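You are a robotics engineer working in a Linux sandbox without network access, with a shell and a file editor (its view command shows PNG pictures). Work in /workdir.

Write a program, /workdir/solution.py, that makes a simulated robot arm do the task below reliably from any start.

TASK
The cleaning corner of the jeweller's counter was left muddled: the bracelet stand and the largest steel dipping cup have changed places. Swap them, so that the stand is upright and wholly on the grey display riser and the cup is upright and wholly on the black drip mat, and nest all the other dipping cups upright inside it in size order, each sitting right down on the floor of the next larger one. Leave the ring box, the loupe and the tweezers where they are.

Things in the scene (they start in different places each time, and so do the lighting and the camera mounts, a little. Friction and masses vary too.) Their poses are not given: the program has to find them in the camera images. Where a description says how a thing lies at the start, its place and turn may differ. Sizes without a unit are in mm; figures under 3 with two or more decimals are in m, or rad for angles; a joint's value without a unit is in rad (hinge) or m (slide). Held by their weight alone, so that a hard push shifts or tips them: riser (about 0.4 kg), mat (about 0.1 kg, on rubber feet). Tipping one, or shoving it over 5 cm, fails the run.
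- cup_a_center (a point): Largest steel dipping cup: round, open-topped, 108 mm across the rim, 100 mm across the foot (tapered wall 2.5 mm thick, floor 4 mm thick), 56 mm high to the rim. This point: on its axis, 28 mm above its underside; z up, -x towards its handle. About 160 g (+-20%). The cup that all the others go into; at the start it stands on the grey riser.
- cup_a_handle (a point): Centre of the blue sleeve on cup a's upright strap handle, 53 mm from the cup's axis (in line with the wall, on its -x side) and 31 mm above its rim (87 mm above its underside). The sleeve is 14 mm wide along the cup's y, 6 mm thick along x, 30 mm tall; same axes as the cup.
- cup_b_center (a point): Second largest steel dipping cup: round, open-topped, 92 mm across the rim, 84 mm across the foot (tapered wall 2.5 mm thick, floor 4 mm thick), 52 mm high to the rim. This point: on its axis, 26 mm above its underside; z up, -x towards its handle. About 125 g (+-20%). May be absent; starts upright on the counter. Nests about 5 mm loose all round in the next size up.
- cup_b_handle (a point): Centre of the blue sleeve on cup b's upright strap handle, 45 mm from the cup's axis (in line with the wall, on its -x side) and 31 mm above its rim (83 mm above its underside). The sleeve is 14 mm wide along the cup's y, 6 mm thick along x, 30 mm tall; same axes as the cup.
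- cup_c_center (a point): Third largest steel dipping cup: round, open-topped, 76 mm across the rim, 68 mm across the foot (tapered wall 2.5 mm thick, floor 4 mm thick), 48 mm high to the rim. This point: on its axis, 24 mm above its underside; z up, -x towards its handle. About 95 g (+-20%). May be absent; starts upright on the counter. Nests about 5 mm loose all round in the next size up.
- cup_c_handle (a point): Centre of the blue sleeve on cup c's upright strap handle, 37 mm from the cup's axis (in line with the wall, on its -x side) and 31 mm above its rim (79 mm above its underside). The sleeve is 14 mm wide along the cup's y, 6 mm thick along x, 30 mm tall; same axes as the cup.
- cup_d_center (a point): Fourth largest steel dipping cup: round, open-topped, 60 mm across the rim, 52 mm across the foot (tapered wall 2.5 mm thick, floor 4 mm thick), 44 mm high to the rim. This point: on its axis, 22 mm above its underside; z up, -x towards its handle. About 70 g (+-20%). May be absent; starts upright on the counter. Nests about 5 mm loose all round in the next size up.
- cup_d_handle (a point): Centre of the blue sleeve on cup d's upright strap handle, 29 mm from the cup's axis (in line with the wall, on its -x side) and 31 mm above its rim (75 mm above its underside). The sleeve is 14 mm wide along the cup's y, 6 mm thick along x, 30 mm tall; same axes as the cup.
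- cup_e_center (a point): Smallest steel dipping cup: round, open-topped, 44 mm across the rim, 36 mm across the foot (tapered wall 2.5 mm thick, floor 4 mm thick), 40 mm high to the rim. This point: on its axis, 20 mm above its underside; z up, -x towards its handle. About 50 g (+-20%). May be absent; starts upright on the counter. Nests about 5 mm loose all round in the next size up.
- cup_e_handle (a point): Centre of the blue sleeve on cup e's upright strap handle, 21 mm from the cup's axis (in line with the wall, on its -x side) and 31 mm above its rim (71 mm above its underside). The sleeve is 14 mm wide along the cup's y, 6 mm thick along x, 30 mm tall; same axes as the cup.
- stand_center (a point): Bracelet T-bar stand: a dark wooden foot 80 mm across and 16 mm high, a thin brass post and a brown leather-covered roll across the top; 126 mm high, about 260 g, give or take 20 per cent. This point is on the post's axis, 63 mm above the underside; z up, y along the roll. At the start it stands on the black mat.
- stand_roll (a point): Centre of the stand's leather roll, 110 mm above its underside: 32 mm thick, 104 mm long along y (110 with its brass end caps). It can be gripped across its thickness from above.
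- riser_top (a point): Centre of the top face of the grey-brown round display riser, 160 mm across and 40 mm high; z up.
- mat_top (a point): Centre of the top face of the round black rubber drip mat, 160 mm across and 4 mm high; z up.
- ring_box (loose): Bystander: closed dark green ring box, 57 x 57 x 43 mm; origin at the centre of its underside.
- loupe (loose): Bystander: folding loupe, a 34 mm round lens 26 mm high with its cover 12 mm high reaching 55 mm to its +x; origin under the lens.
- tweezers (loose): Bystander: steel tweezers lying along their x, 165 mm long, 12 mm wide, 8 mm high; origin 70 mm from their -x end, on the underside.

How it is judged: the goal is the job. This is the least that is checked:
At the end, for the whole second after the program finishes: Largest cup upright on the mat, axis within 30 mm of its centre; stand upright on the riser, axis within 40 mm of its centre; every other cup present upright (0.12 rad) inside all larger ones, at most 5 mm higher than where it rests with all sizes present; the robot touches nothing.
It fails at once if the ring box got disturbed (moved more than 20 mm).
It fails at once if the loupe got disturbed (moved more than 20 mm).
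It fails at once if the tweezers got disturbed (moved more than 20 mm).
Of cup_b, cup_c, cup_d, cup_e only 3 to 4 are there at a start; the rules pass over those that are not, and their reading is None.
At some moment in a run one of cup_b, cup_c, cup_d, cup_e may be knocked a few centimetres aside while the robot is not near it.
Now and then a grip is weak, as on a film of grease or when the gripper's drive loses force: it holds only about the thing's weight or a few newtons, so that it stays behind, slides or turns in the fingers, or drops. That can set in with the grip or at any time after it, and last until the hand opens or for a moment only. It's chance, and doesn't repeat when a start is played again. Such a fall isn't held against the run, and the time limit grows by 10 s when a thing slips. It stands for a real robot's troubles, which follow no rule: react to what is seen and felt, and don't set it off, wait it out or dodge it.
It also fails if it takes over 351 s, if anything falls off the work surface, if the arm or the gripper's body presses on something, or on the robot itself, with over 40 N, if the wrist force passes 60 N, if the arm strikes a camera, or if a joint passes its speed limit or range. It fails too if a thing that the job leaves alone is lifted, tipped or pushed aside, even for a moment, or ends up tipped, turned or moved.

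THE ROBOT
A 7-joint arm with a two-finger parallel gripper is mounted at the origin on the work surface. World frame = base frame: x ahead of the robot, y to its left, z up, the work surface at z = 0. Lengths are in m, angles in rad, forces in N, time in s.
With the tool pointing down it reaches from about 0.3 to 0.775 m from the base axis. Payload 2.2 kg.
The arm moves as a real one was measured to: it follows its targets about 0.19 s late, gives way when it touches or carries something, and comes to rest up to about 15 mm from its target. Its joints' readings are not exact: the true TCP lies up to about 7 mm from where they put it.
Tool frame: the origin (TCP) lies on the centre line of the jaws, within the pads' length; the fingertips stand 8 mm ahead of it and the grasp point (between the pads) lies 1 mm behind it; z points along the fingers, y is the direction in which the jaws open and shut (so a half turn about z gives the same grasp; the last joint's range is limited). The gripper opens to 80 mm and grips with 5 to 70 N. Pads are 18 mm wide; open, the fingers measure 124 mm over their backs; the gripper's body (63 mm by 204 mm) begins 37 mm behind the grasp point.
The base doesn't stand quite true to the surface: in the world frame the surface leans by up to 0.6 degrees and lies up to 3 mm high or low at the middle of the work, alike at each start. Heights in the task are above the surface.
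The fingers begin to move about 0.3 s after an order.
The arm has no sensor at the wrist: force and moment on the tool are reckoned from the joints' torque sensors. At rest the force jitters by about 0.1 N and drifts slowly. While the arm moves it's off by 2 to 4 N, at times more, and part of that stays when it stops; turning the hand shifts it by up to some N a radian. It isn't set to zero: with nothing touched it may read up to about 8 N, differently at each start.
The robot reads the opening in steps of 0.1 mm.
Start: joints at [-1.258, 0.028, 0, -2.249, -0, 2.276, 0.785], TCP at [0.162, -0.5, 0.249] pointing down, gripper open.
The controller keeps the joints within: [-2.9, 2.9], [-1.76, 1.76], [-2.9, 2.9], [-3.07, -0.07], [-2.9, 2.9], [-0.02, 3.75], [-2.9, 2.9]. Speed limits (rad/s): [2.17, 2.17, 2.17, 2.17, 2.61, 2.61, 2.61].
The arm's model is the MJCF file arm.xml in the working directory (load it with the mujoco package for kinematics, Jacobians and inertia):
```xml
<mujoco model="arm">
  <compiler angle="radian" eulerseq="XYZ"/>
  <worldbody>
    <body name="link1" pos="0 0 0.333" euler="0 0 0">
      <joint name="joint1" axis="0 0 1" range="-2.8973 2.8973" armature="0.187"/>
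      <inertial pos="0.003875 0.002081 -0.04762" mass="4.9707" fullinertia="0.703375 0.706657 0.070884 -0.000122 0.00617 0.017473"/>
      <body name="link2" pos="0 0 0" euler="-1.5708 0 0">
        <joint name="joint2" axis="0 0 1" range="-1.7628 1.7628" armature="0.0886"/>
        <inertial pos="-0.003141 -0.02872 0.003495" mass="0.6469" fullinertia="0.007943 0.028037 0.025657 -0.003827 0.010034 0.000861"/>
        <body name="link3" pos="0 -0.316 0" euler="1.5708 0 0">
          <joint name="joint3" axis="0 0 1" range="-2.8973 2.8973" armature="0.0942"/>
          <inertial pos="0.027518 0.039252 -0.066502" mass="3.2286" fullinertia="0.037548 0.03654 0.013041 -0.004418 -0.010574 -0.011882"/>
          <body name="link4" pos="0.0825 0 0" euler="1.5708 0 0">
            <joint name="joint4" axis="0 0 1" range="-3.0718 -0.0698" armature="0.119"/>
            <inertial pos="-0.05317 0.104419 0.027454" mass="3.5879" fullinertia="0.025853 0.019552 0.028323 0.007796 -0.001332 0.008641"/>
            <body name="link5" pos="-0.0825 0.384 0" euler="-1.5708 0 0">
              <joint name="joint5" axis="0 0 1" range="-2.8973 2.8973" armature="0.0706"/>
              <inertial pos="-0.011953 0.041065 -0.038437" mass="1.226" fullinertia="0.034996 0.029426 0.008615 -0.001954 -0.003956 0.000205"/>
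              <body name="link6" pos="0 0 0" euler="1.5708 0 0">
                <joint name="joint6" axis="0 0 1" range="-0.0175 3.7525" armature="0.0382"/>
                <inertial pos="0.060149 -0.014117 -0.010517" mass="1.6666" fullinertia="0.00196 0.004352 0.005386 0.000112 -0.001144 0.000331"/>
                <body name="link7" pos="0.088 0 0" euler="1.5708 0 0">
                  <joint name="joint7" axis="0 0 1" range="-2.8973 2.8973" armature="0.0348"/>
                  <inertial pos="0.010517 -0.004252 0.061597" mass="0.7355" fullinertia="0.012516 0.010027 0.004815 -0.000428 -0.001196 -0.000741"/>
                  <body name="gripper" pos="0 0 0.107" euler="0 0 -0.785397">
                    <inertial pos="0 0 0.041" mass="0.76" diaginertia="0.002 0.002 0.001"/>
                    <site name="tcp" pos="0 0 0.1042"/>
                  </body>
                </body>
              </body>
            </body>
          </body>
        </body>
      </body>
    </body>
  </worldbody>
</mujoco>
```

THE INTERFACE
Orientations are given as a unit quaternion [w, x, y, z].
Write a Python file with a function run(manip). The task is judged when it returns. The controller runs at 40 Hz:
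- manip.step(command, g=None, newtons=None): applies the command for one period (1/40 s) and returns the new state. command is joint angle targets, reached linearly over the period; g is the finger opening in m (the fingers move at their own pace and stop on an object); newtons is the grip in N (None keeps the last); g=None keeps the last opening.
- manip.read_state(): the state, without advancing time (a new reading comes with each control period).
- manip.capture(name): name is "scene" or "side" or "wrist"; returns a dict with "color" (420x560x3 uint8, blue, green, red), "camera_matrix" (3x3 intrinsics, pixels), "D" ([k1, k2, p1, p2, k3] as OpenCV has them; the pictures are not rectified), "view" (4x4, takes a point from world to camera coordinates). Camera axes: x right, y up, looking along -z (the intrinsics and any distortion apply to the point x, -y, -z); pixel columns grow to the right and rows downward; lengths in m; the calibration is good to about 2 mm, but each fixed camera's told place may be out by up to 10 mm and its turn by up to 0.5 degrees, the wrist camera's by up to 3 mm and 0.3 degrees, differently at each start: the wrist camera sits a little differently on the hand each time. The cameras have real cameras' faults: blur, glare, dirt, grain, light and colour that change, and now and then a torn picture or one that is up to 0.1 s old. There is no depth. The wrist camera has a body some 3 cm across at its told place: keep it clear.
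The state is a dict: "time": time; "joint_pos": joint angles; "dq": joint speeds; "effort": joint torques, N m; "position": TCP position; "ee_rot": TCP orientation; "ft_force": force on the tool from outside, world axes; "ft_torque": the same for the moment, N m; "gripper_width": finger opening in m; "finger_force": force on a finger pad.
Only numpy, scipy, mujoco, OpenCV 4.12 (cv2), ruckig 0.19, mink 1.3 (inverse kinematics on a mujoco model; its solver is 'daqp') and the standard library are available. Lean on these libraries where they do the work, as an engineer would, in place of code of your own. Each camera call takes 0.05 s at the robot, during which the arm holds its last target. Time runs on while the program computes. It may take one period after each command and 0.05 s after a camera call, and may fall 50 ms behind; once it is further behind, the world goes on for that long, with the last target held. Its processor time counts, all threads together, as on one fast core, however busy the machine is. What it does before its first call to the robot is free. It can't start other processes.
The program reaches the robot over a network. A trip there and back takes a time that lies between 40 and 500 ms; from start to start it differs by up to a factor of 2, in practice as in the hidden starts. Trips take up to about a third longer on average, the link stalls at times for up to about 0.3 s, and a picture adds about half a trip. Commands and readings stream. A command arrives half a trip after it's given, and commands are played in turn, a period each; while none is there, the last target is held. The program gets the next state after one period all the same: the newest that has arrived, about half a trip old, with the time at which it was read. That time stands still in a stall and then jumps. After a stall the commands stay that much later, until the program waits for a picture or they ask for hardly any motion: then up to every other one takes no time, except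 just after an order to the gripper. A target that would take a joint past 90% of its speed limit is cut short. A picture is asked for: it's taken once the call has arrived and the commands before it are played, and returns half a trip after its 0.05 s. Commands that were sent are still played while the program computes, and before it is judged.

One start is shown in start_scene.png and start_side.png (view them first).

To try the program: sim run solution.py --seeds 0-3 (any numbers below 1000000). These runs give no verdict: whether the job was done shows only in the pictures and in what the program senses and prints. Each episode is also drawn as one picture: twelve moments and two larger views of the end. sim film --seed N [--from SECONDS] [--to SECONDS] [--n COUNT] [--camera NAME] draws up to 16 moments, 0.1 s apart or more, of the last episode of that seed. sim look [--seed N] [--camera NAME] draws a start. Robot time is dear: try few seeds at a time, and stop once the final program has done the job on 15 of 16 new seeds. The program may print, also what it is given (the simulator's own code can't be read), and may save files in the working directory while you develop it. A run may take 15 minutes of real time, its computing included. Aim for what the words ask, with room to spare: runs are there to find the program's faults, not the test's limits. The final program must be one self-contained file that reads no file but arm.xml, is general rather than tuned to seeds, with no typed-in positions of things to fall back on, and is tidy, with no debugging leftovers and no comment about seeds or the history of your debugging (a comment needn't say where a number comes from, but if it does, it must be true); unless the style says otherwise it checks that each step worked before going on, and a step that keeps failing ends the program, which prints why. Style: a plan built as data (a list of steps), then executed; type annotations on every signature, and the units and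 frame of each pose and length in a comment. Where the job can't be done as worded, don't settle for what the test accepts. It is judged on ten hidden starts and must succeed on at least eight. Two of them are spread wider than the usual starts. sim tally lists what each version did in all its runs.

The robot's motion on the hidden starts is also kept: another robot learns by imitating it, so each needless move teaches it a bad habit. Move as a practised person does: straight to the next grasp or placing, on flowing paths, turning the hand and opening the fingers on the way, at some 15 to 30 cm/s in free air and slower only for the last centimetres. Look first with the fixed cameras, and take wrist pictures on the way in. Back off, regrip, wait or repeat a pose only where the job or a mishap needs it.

```bash
cd /workdir; ls -la; cat arm.xml | head -5; which sim; sim --help; nproc; python3 --version
```

View /workdir/start_scene.png

View /workdir/start_side.png

```text
total 612
drwxr-xr-x  3 agent agent   4096 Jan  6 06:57 .
drwxr-xr-x 23 root  root    4096 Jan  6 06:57 ..
-rw-r--r--  1 agent agent   2543 Jan  1  1970 arm.xml
drwxr-xr-x  2 agent agent   4096 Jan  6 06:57 pics
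-rw-r--r--  1 agent agent 346067 Jan  1  1970 start_scene.png
-rw-r--r--  1 agent agent 259841 Jan  1  1970 start_side.png
<mujoco model="arm">
  <compiler angle="radian" eulerseq="XYZ"/>
  <worldbody>
    <body name="link1" pos="0 0 0.333" euler="0 0 0">
      <joint name="joint1" axis="0 0 1" range="-2.8973 2.8973" armature="0.187"/>
/bin/sim
usage: sim [-h] {run,look,film,tally} ...

positional arguments:
  {run,look,film,tally}

options:
  -h, --help            show this help message and exit
4
Python 3.13.15
```

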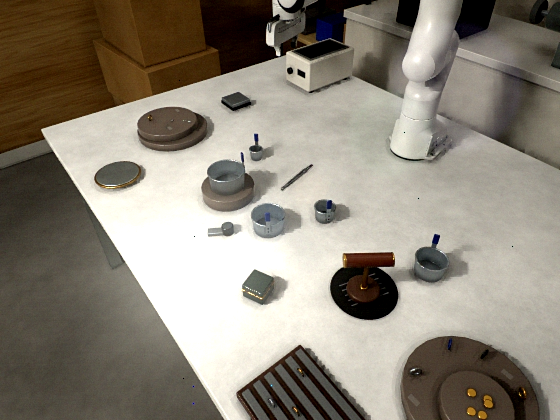

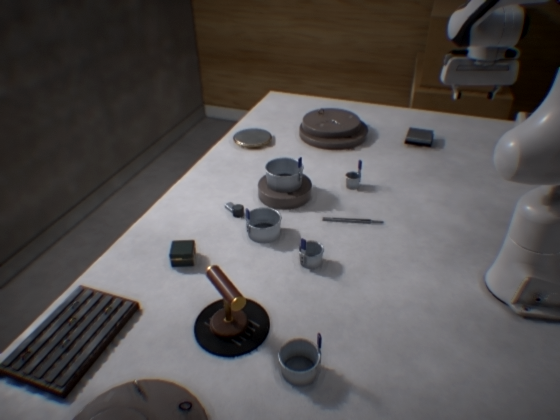

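```bash
cd /workdir; for c in run look film tally; do sim $c --help; done; ls pics; sim tally; pip list 2>/dev/null
```

```text
usage: sim run [-h] [--seeds SEEDS] [--film] program

positional arguments:
  program

options:
  -h, --help     show this help message and exit
  --seeds SEEDS
  --film
usage: sim look [-h] [--seed SEED] [--camera CAMERA]

options:
  -h, --help       show this help message and exit
  --seed SEED
  --camera CAMERA
usage: sim film [-h] [--seed SEED] [--from START] [--to STOP] [--n N]
                [--camera CAMERA]

options:
  -h, --help       show this help message and exit
  --seed SEED
  --from START
  --to STOP
  --n N
  --camera CAMERA
usage: sim tally [-h] [program]

positional arguments:
  program

options:
  -h, --help  show this help message and exit
no runs yet
```

```bash
cd /workdir; for s in 1 2 3; do sim look --seed $s; done; sim look --seed 1 --camera wrist; ls pics; python3 -c "import matplotlib" ; python3 -c "import scipy,mujoco,cv2;print(scipy.__version__,mujoco.__version__)"
```

```text
picture: /workdir/pics/look_1.png
picture: /workdir/pics/look_2.png
picture: /workdir/pics/look_3.png
picture: /workdir/pics/look_4.png
look_1.png
look_2.png
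look_3.png
look_4.png
1.16.1 3.10.0
Traceback (most recent call last):
  File "<string>", line 1, in <module>
    import matplotlib
ModuleNotFoundError: No module named 'matplotlib'
```

View /workdir/pics/look_1.png

View /workdir/pics/look_2.png

View /workdir/pics/look_3.png

View /workdir/pics/look_4.png

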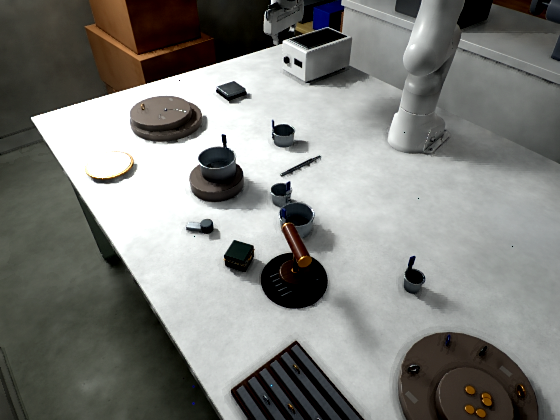

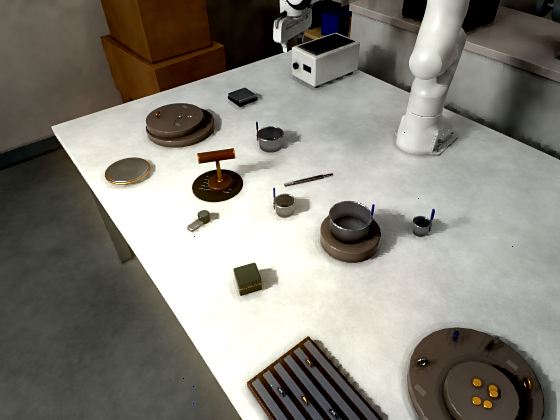

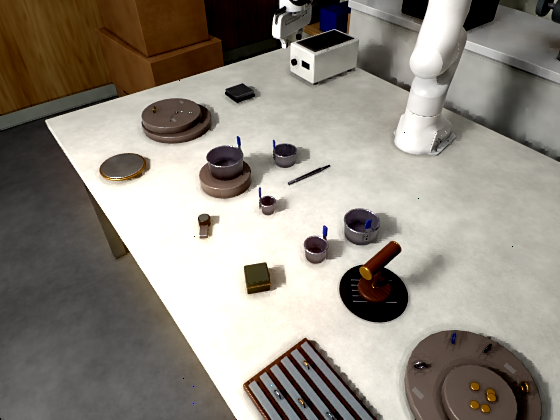

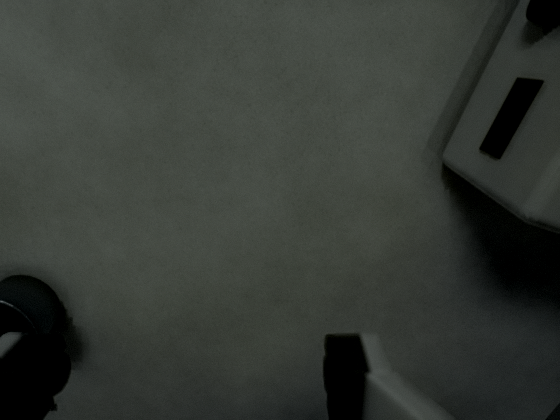

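```bash
cd /workdir; mkdir -p data dev; cat > dev/probe.py <<'E'
import numpy as np, pickle, time, os
def run(m):
    np.set_printoptions(precision=4,suppress=True)
    s=m.read_state(); print(s)
    out={'s':s}
    for n in ('scene','side','wrist'):
        out[n]=[]
        for k in range(2):
            c=m.capture(n); out[n].append(c); print(n, m.read_state()['time'])
        print({k:v for k,v in c.items() if k!='color'}); print(np.linalg.inv(c['view']))
    for i in range(10):
        s=m.step(out['s']['joint_pos']); print(s['time'],end=' ')
    k=len([f for f in os.listdir('data') if f.startswith('p')])
    pickle.dump(out,open(f'data/p{k}.pkl','wb'))
E
time sim run dev/probe.py --seeds 0; ls data pics
```

```text
seed 0: ran (4.03 s)
  peaks (forces smoothed over 0.04 s; joint_speed as a share of its limit): {'wrist_N': 0.12, 'joint_speed': 0.0}
  printed:
    {'time': 0.0, 'joint_pos': array([-1.2581,  0.0293,  0.0001, -2.2502, -0.    ,  2.2761,  0.7854]), 'dq': array([-0.0027, -0.0016, -0.0022, -0.0007,  0.0017,  0.004 , -0.    ]), 'effort': array([ -2.1823, -32.4001,  -2.1093,  24.567 ,   0.198 ,   3.4751,
             0.2248]), 'position': array([ 0.1613, -0.4988,  0.2477]), 'ee_rot': array([-0.001 ,  0.8086, -0.5883, -0.0014]), 'ft_force': array([ 2.791 ,  3.1309, -5.1017]), 'ft_torque': array([ 0.5027, -0.2263,  0.1352]), 'finger_force': 0.0, 'gripper_width': 0.080496}
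    scene 0.2667
    scene 0.675
    {'camera_matrix': array([[417.375 ,   0.    , 286.0625],
           [  0.    , 417.375 , 187.1   ],
           [  0.    ,   0.    ,   1.    ]]), 'D': array([ 0.16, -0.22,  0.  ,  0.  ,  0.  ]), 'view': array([[-0.7984,  0.6019,  0.0169,  0.4298],
           [-0.3889, -0.5369,  0.7486,  0.1453],
           [ 0.4597,  0.5911,  0.6628, -1.4863],
           [ 0.    ,  0.    ,  0.    ,  1.    ]])}
    [[-0.7984 -0.3889  0.4597  1.0828]
     [ 0.6019 -0.5369  0.5911  0.6979]
     [ 0.0169  0.7486  0.6628  0.869 ]
     [ 0.      0.      0.      1.    ]]
    side 1.05
    side 1.45
    {'camera_matrix': array([[469.0613,   0.    , 279.5   ],
           [  0.    , 469.0613, 209.5   ],
           [  0.    ,   0.    ,   1.    ]]), 'D': array([0., 0., 0., 0., 0.]), 'view': array([[-0.9293, -0.369 ,  0.014 ,  0.5203],
           [ 0.2257, -0.5376,  0.8124, -0.2071],
           [-0.2922,  0.7582,  0.5829, -1.0461],
           [ 0.    ,  0.    ,  0.    ,  1.    ]])}
    [[-0.9293  0.2257 -0.2922  0.2246]
     [-0.369  -0.5376  0.7582  0.8738]
     [ 0.014   0.8124  0.5829  0.7707]
     [ 0.      0.      0.      1.    ]]
    wrist 1.8
    wrist 2.2417
    {'camera_matrix': array([[383.4367,   0.    , 279.5   ],
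           [  0.    , 384.545 , 209.5   ],
           [  0.    ,   0.    ,   1.    ]]), 'D': array([-0.063,  0.06 ,  0.   ,  0.   ,  0.   ]), 'view': array([[-0.9512, -0.3085, -0.001 , -0.023 ],
           [ 0.2857, -0.8795, -0.3807, -0.4358],
           [ 0.1166, -0.3624,  0.9247, -0.5372],
           [ 0.    ,  0.    ,  0.    ,  1.    ]])}
    [[-0.9512  0.2857  0.1166  0.1653]
     [-0.3085 -0.8795 -0.3624 -0.585 ]
     [-0.001  -0.3807  0.9247  0.3308]
     [ 0.      0.      0.      1.    ]]
    2.2583 2.2833 2.3167 2.3417 2.3667 2.4 2.425 2.4333 2.4583 2.4833 
seed 0 drawn, picture: /workdir/pics/film_1_0.png
1 run
data:
p0.pkl

pics:
film_1_0.png
look_1.png
look_2.png
look_3.png
look_4.png

real	0m16.038s
user	0m0.033s
sys	0m0.017s
```

View /workdir/pics/film_1_0.png

```bash
cd /workdir; python3 -c "
import pickle,numpy as np
from scipy.spatial.transform import Rotation as R
np.set_printoptions(precision=4,suppress=True)
d=pickle.load(open('data/p0.pkl','rb'));s=d['s']
T=np.eye(4);T[:3,:3]=R.from_quat(s['ee_rot'],scalar_first=True).as_matrix();T[:3,3]=s['position']
print(T);print(np.linalg.inv(T)@np.linalg.inv(d['wrist'][0]['view']))
"
```

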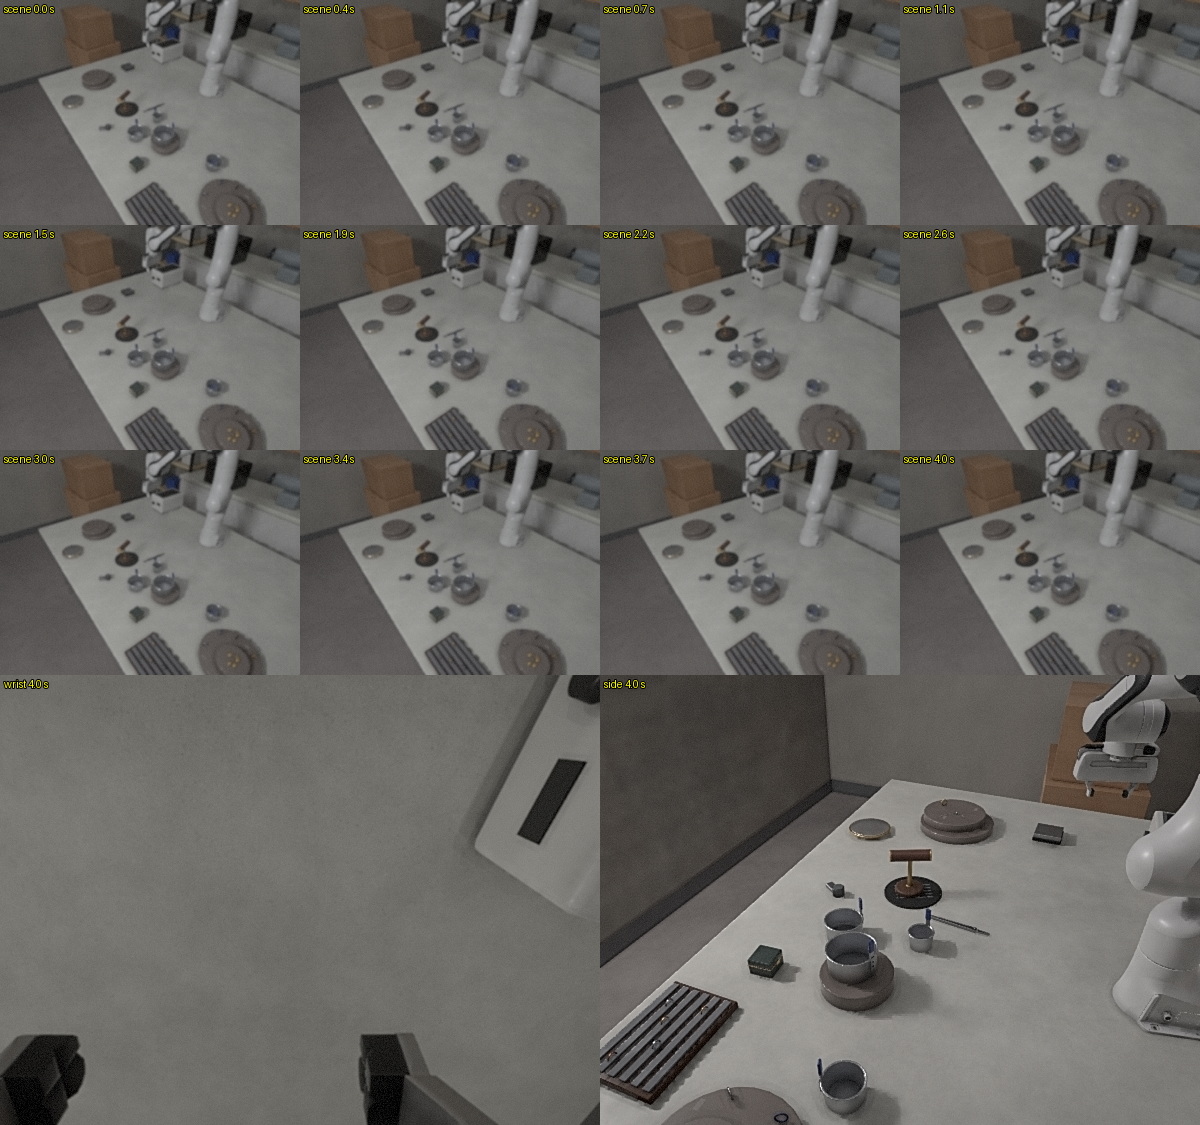

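```text
[[ 0.3078 -0.9515 -0.001   0.1613]
 [-0.9515 -0.3078  0.0032 -0.4988]
 [-0.0034 -0.     -1.      0.2477]
 [ 0.      0.      0.      1.    ]]
[[ 0.0008  0.926   0.3775  0.083 ]
 [ 1.     -0.0011  0.0006  0.0228]
 [ 0.001   0.3775 -0.926  -0.0834]
 [ 0.      0.      0.      1.    ]]
```

```bash
cd /workdir; rm data/p0.pkl; cat > dev/probe.py <<'E'
import numpy as np, pickle, time, os
def run(m):
    out={'s':m.read_state()}
    for n in ('scene','side'):
        out[n]=[m.capture(n) for k in range(2)]
    out['wrist']=[m.capture('wrist')]
    tag=int(abs(out['scene'][0]['view'][0,3])*1e7)
    print(tag, m.read_state()['time'])
    pickle.dump(out,open(f'data/p_{tag}.pkl','wb'))
E
time sim run dev/probe.py --seeds 0-23 > data/probe.log; grep -A2 printed data/probe.log | grep -v printed | grep -v '^--' | paste - - | cut -c1-60; ls data
```

```text
    4297777 1.8	seed 1: ran (3.26 s)
    4271093 1.85	seed 2: ran (2.83 s)
    4479540 1.45	seed 3: ran (2.73 s)
    4533202 1.3417	seed 4: ran (3.28 s)
    4065032 1.8667	seed 5: ran (3.14 s)
    4712554 1.7333	seed 6: ran (3.61 s)
    4351440 2.1667	seed 7: ran (3.1 s)
    4406720 1.6917	seed 8: ran (2.89 s)
    4369604 1.4917	seed 9: ran (3.32 s)
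    4472338 1.9	seed 10: ran (3.41 s)
    4517017 2.0	seed 11: ran (3.42 s)
    4317005 1.9917	seed 12: ran (3.61 s)
    4627253 2.175	seed 13: ran (2.68 s)
    4098340 1.3167	seed 14: ran (3.68 s)
    4554222 2.25	seed 15: ran (3.36 s)
    4342083 1.95	seed 16: ran (2.95 s)
    4516267 1.5583	seed 17: ran (2.78 s)
    4197777 1.3833	seed 18: ran (3.25 s)
    4306132 1.85	seed 19: ran (2.92 s)
    4300476 1.5333	seed 20: ran (3.28 s)
    4449767 1.8583	seed 21: ran (3.38 s)
    4278081 1.95	seed 22: ran (2.67 s)
    4443067 1.2833	seed 23: ran (3.34 s)
    4284116 1.925	24 run
p_4065032.pkl
p_4098340.pkl
p_4197777.pkl
p_4271093.pkl
p_4278081.pkl
p_4284116.pkl
p_4297777.pkl
p_4300476.pkl
p_4306132.pkl
p_4317005.pkl
p_4342083.pkl
p_4351440.pkl
p_4369604.pkl
p_4406720.pkl
p_4443067.pkl
p_4449767.pkl
p_4472338.pkl
p_4479540.pkl
p_4516267.pkl
p_4517017.pkl
p_4533202.pkl
p_4554222.pkl
p_4627253.pkl
p_4712554.pkl
probe.log

real	1m23.628s
user	0m0.038s
sys	0m0.015s
```

```bash
cd /workdir; python3 - <<'E'
import re,os,pickle,numpy as np,cv2
t=open('data/probe.log').read()
for s,tag in re.findall(r'seed (\d+): ran.*?printed:\s+(\d+)',t,re.S): os.rename(f'data/p_{tag}.pkl',f'data/f{s}.pkl')
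D=[pickle.load(open(f'data/f{s}.pkl','rb')) for s in range(24)]
for n in('scene','side'):
    for h in (0,1):
        ims=[d[n][0]['color'][70:420,60:540] for d in D[12*h:12*h+12]]
        cv2.imwrite(f'pics/m_{n}{h}.png',np.vstack([np.hstack(ims[i*4:i*4+4]) for i in range(3)]))
    P=np.array([np.linalg.inv(d[n][0]['view'])[:3,3] for d in D]);print(P.mean(0),P.std(0))
from scipy.spatial.transform import Rotation as R
np.set_printoptions(precision=4,suppress=True)
for d in D[:8]:
    s=d['s'];T=np.eye(4);T[:3,:3]=R.from_quat(s['ee_rot'],scalar_first=True).as_matrix();T[:3,3]=s['position']
    M=np.linalg.inv(T)@np.linalg.inv(d['wrist'][0]['view']);print(M[:3,3],M[:3,2],M[:3,0],s['position'])
ims=[cv2.resize(d['wrist'][0]['color'],None,fx=.6,fy=.6) for d in D[:20]]
cv2.imwrite('pics/m_wrist.png',np.vstack([np.hstack(ims[i*5:i*5+5]) for i in range(4)]))
E
```

View /workdir/pics/m_scene0.png

View /workdir/pics/m_side0.png

View /workdir/pics/m_wrist.png

```text
[1.09307188 0.69708879 0.8489512 ] [0.0105122  0.01218814 0.01279004]
[0.22076045 0.8789924  0.79484306] [0.01166868 0.01156809 0.01275562]
[ 0.083   0.0228 -0.0834] [ 0.3775  0.0006 -0.926 ] [0.0008 1.     0.001 ] [ 0.1613 -0.4988  0.2477]
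[ 0.083   0.0228 -0.0834] [ 0.3776  0.0006 -0.926 ] [0.0008 1.     0.001 ] [ 0.1613 -0.4988  0.2477]
[ 0.083   0.0228 -0.0834] [ 0.3776  0.0006 -0.926 ] [0.0008 1.     0.001 ] [ 0.1613 -0.4988  0.2477]
[ 0.083   0.0228 -0.0834] [ 0.3776  0.0006 -0.926 ] [0.0008 1.     0.001 ] [ 0.1613 -0.4988  0.2477]
[ 0.083   0.0228 -0.0834] [ 0.3776  0.0006 -0.926 ] [0.0008 1.     0.001 ] [ 0.1613 -0.4988  0.2477]
[ 0.083   0.0228 -0.0834] [ 0.3775  0.0006 -0.926 ] [0.0008 1.     0.001 ] [ 0.1613 -0.4988  0.2477]
[ 0.083   0.0228 -0.0834] [ 0.3776  0.0006 -0.926 ] [0.0008 1.     0.001 ] [ 0.1613 -0.4988  0.2477]
[ 0.083   0.0228 -0.0834] [ 0.3775  0.0006 -0.926 ] [0.0008 1.     0.001 ] [ 0.1613 -0.4988  0.2477]
```

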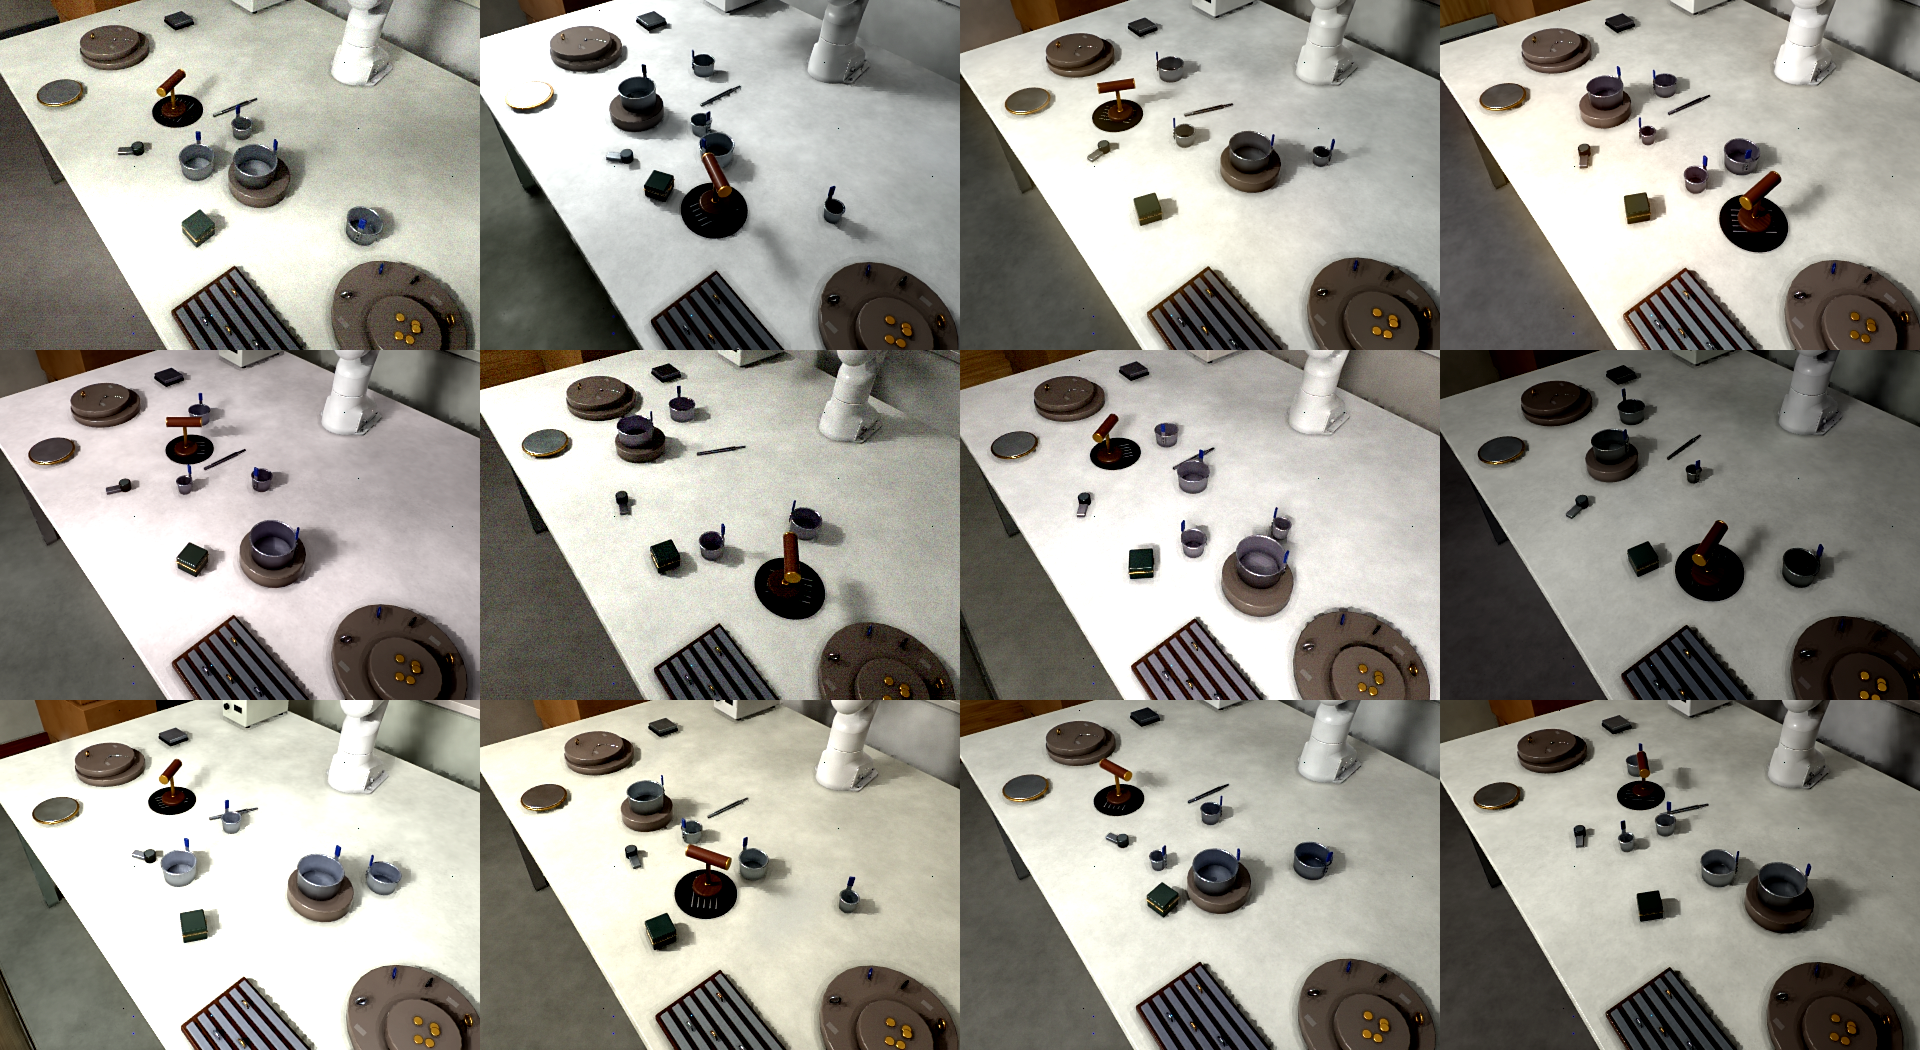

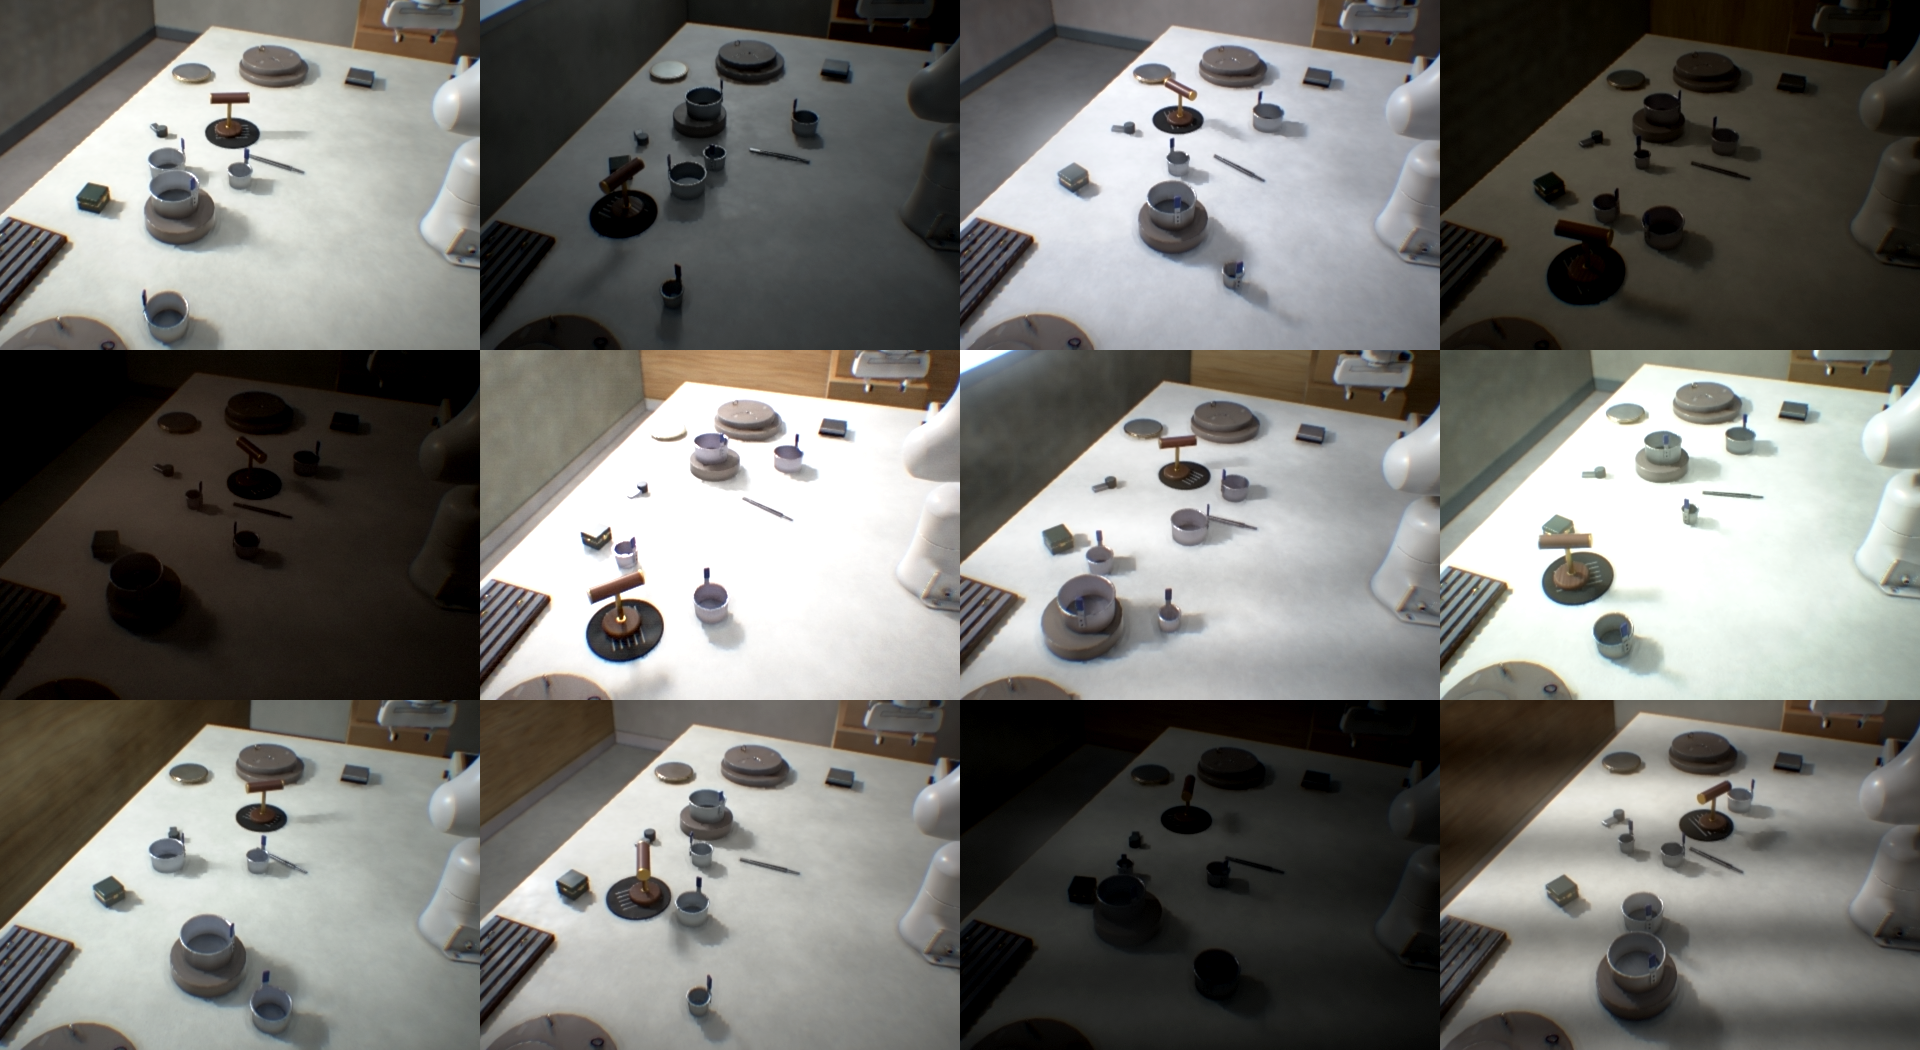

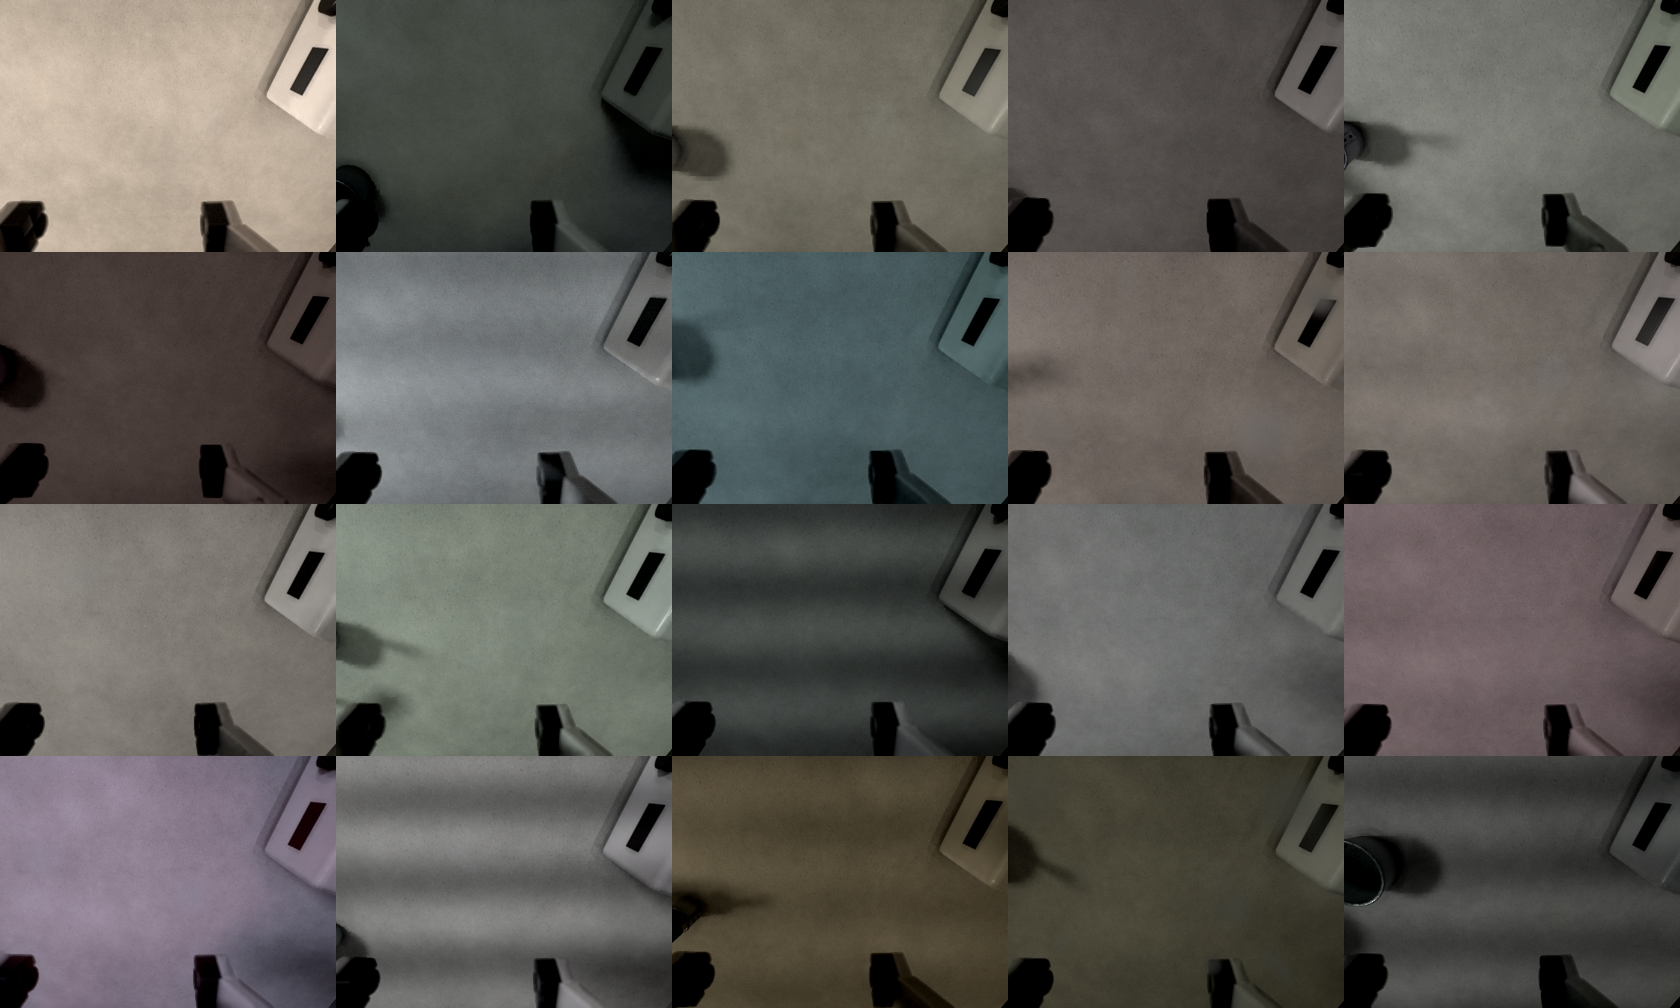

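```bash
cd /workdir; python3 - <<'E'
import pickle,numpy as np,cv2
D=[pickle.load(open(f'data/f{s}.pkl','rb')) for s in range(24)]
def norm(im):
    im=im.astype(np.float32);w=np.median(im[150:350,200:450].reshape(-1,3),0)
    return np.clip((im/w)**0.6*200,0,255).astype(np.uint8)
rows=[]
for s in (1,7,10):
    rows.append(np.hstack([cv2.resize(norm(D[s][n][0]['color'])[110:330,150:450],None,fx=3,fy=3,interpolation=cv2.INTER_CUBIC) for n in('scene','side')]))
cv2.imwrite('pics/z.png',np.vstack(rows))
ims=[d['scene'][0]['color'][70:420,60:540] for d in D[12:]]
E
```

View /workdir/pics/z.png

View /workdir/pics/m_scene1.png

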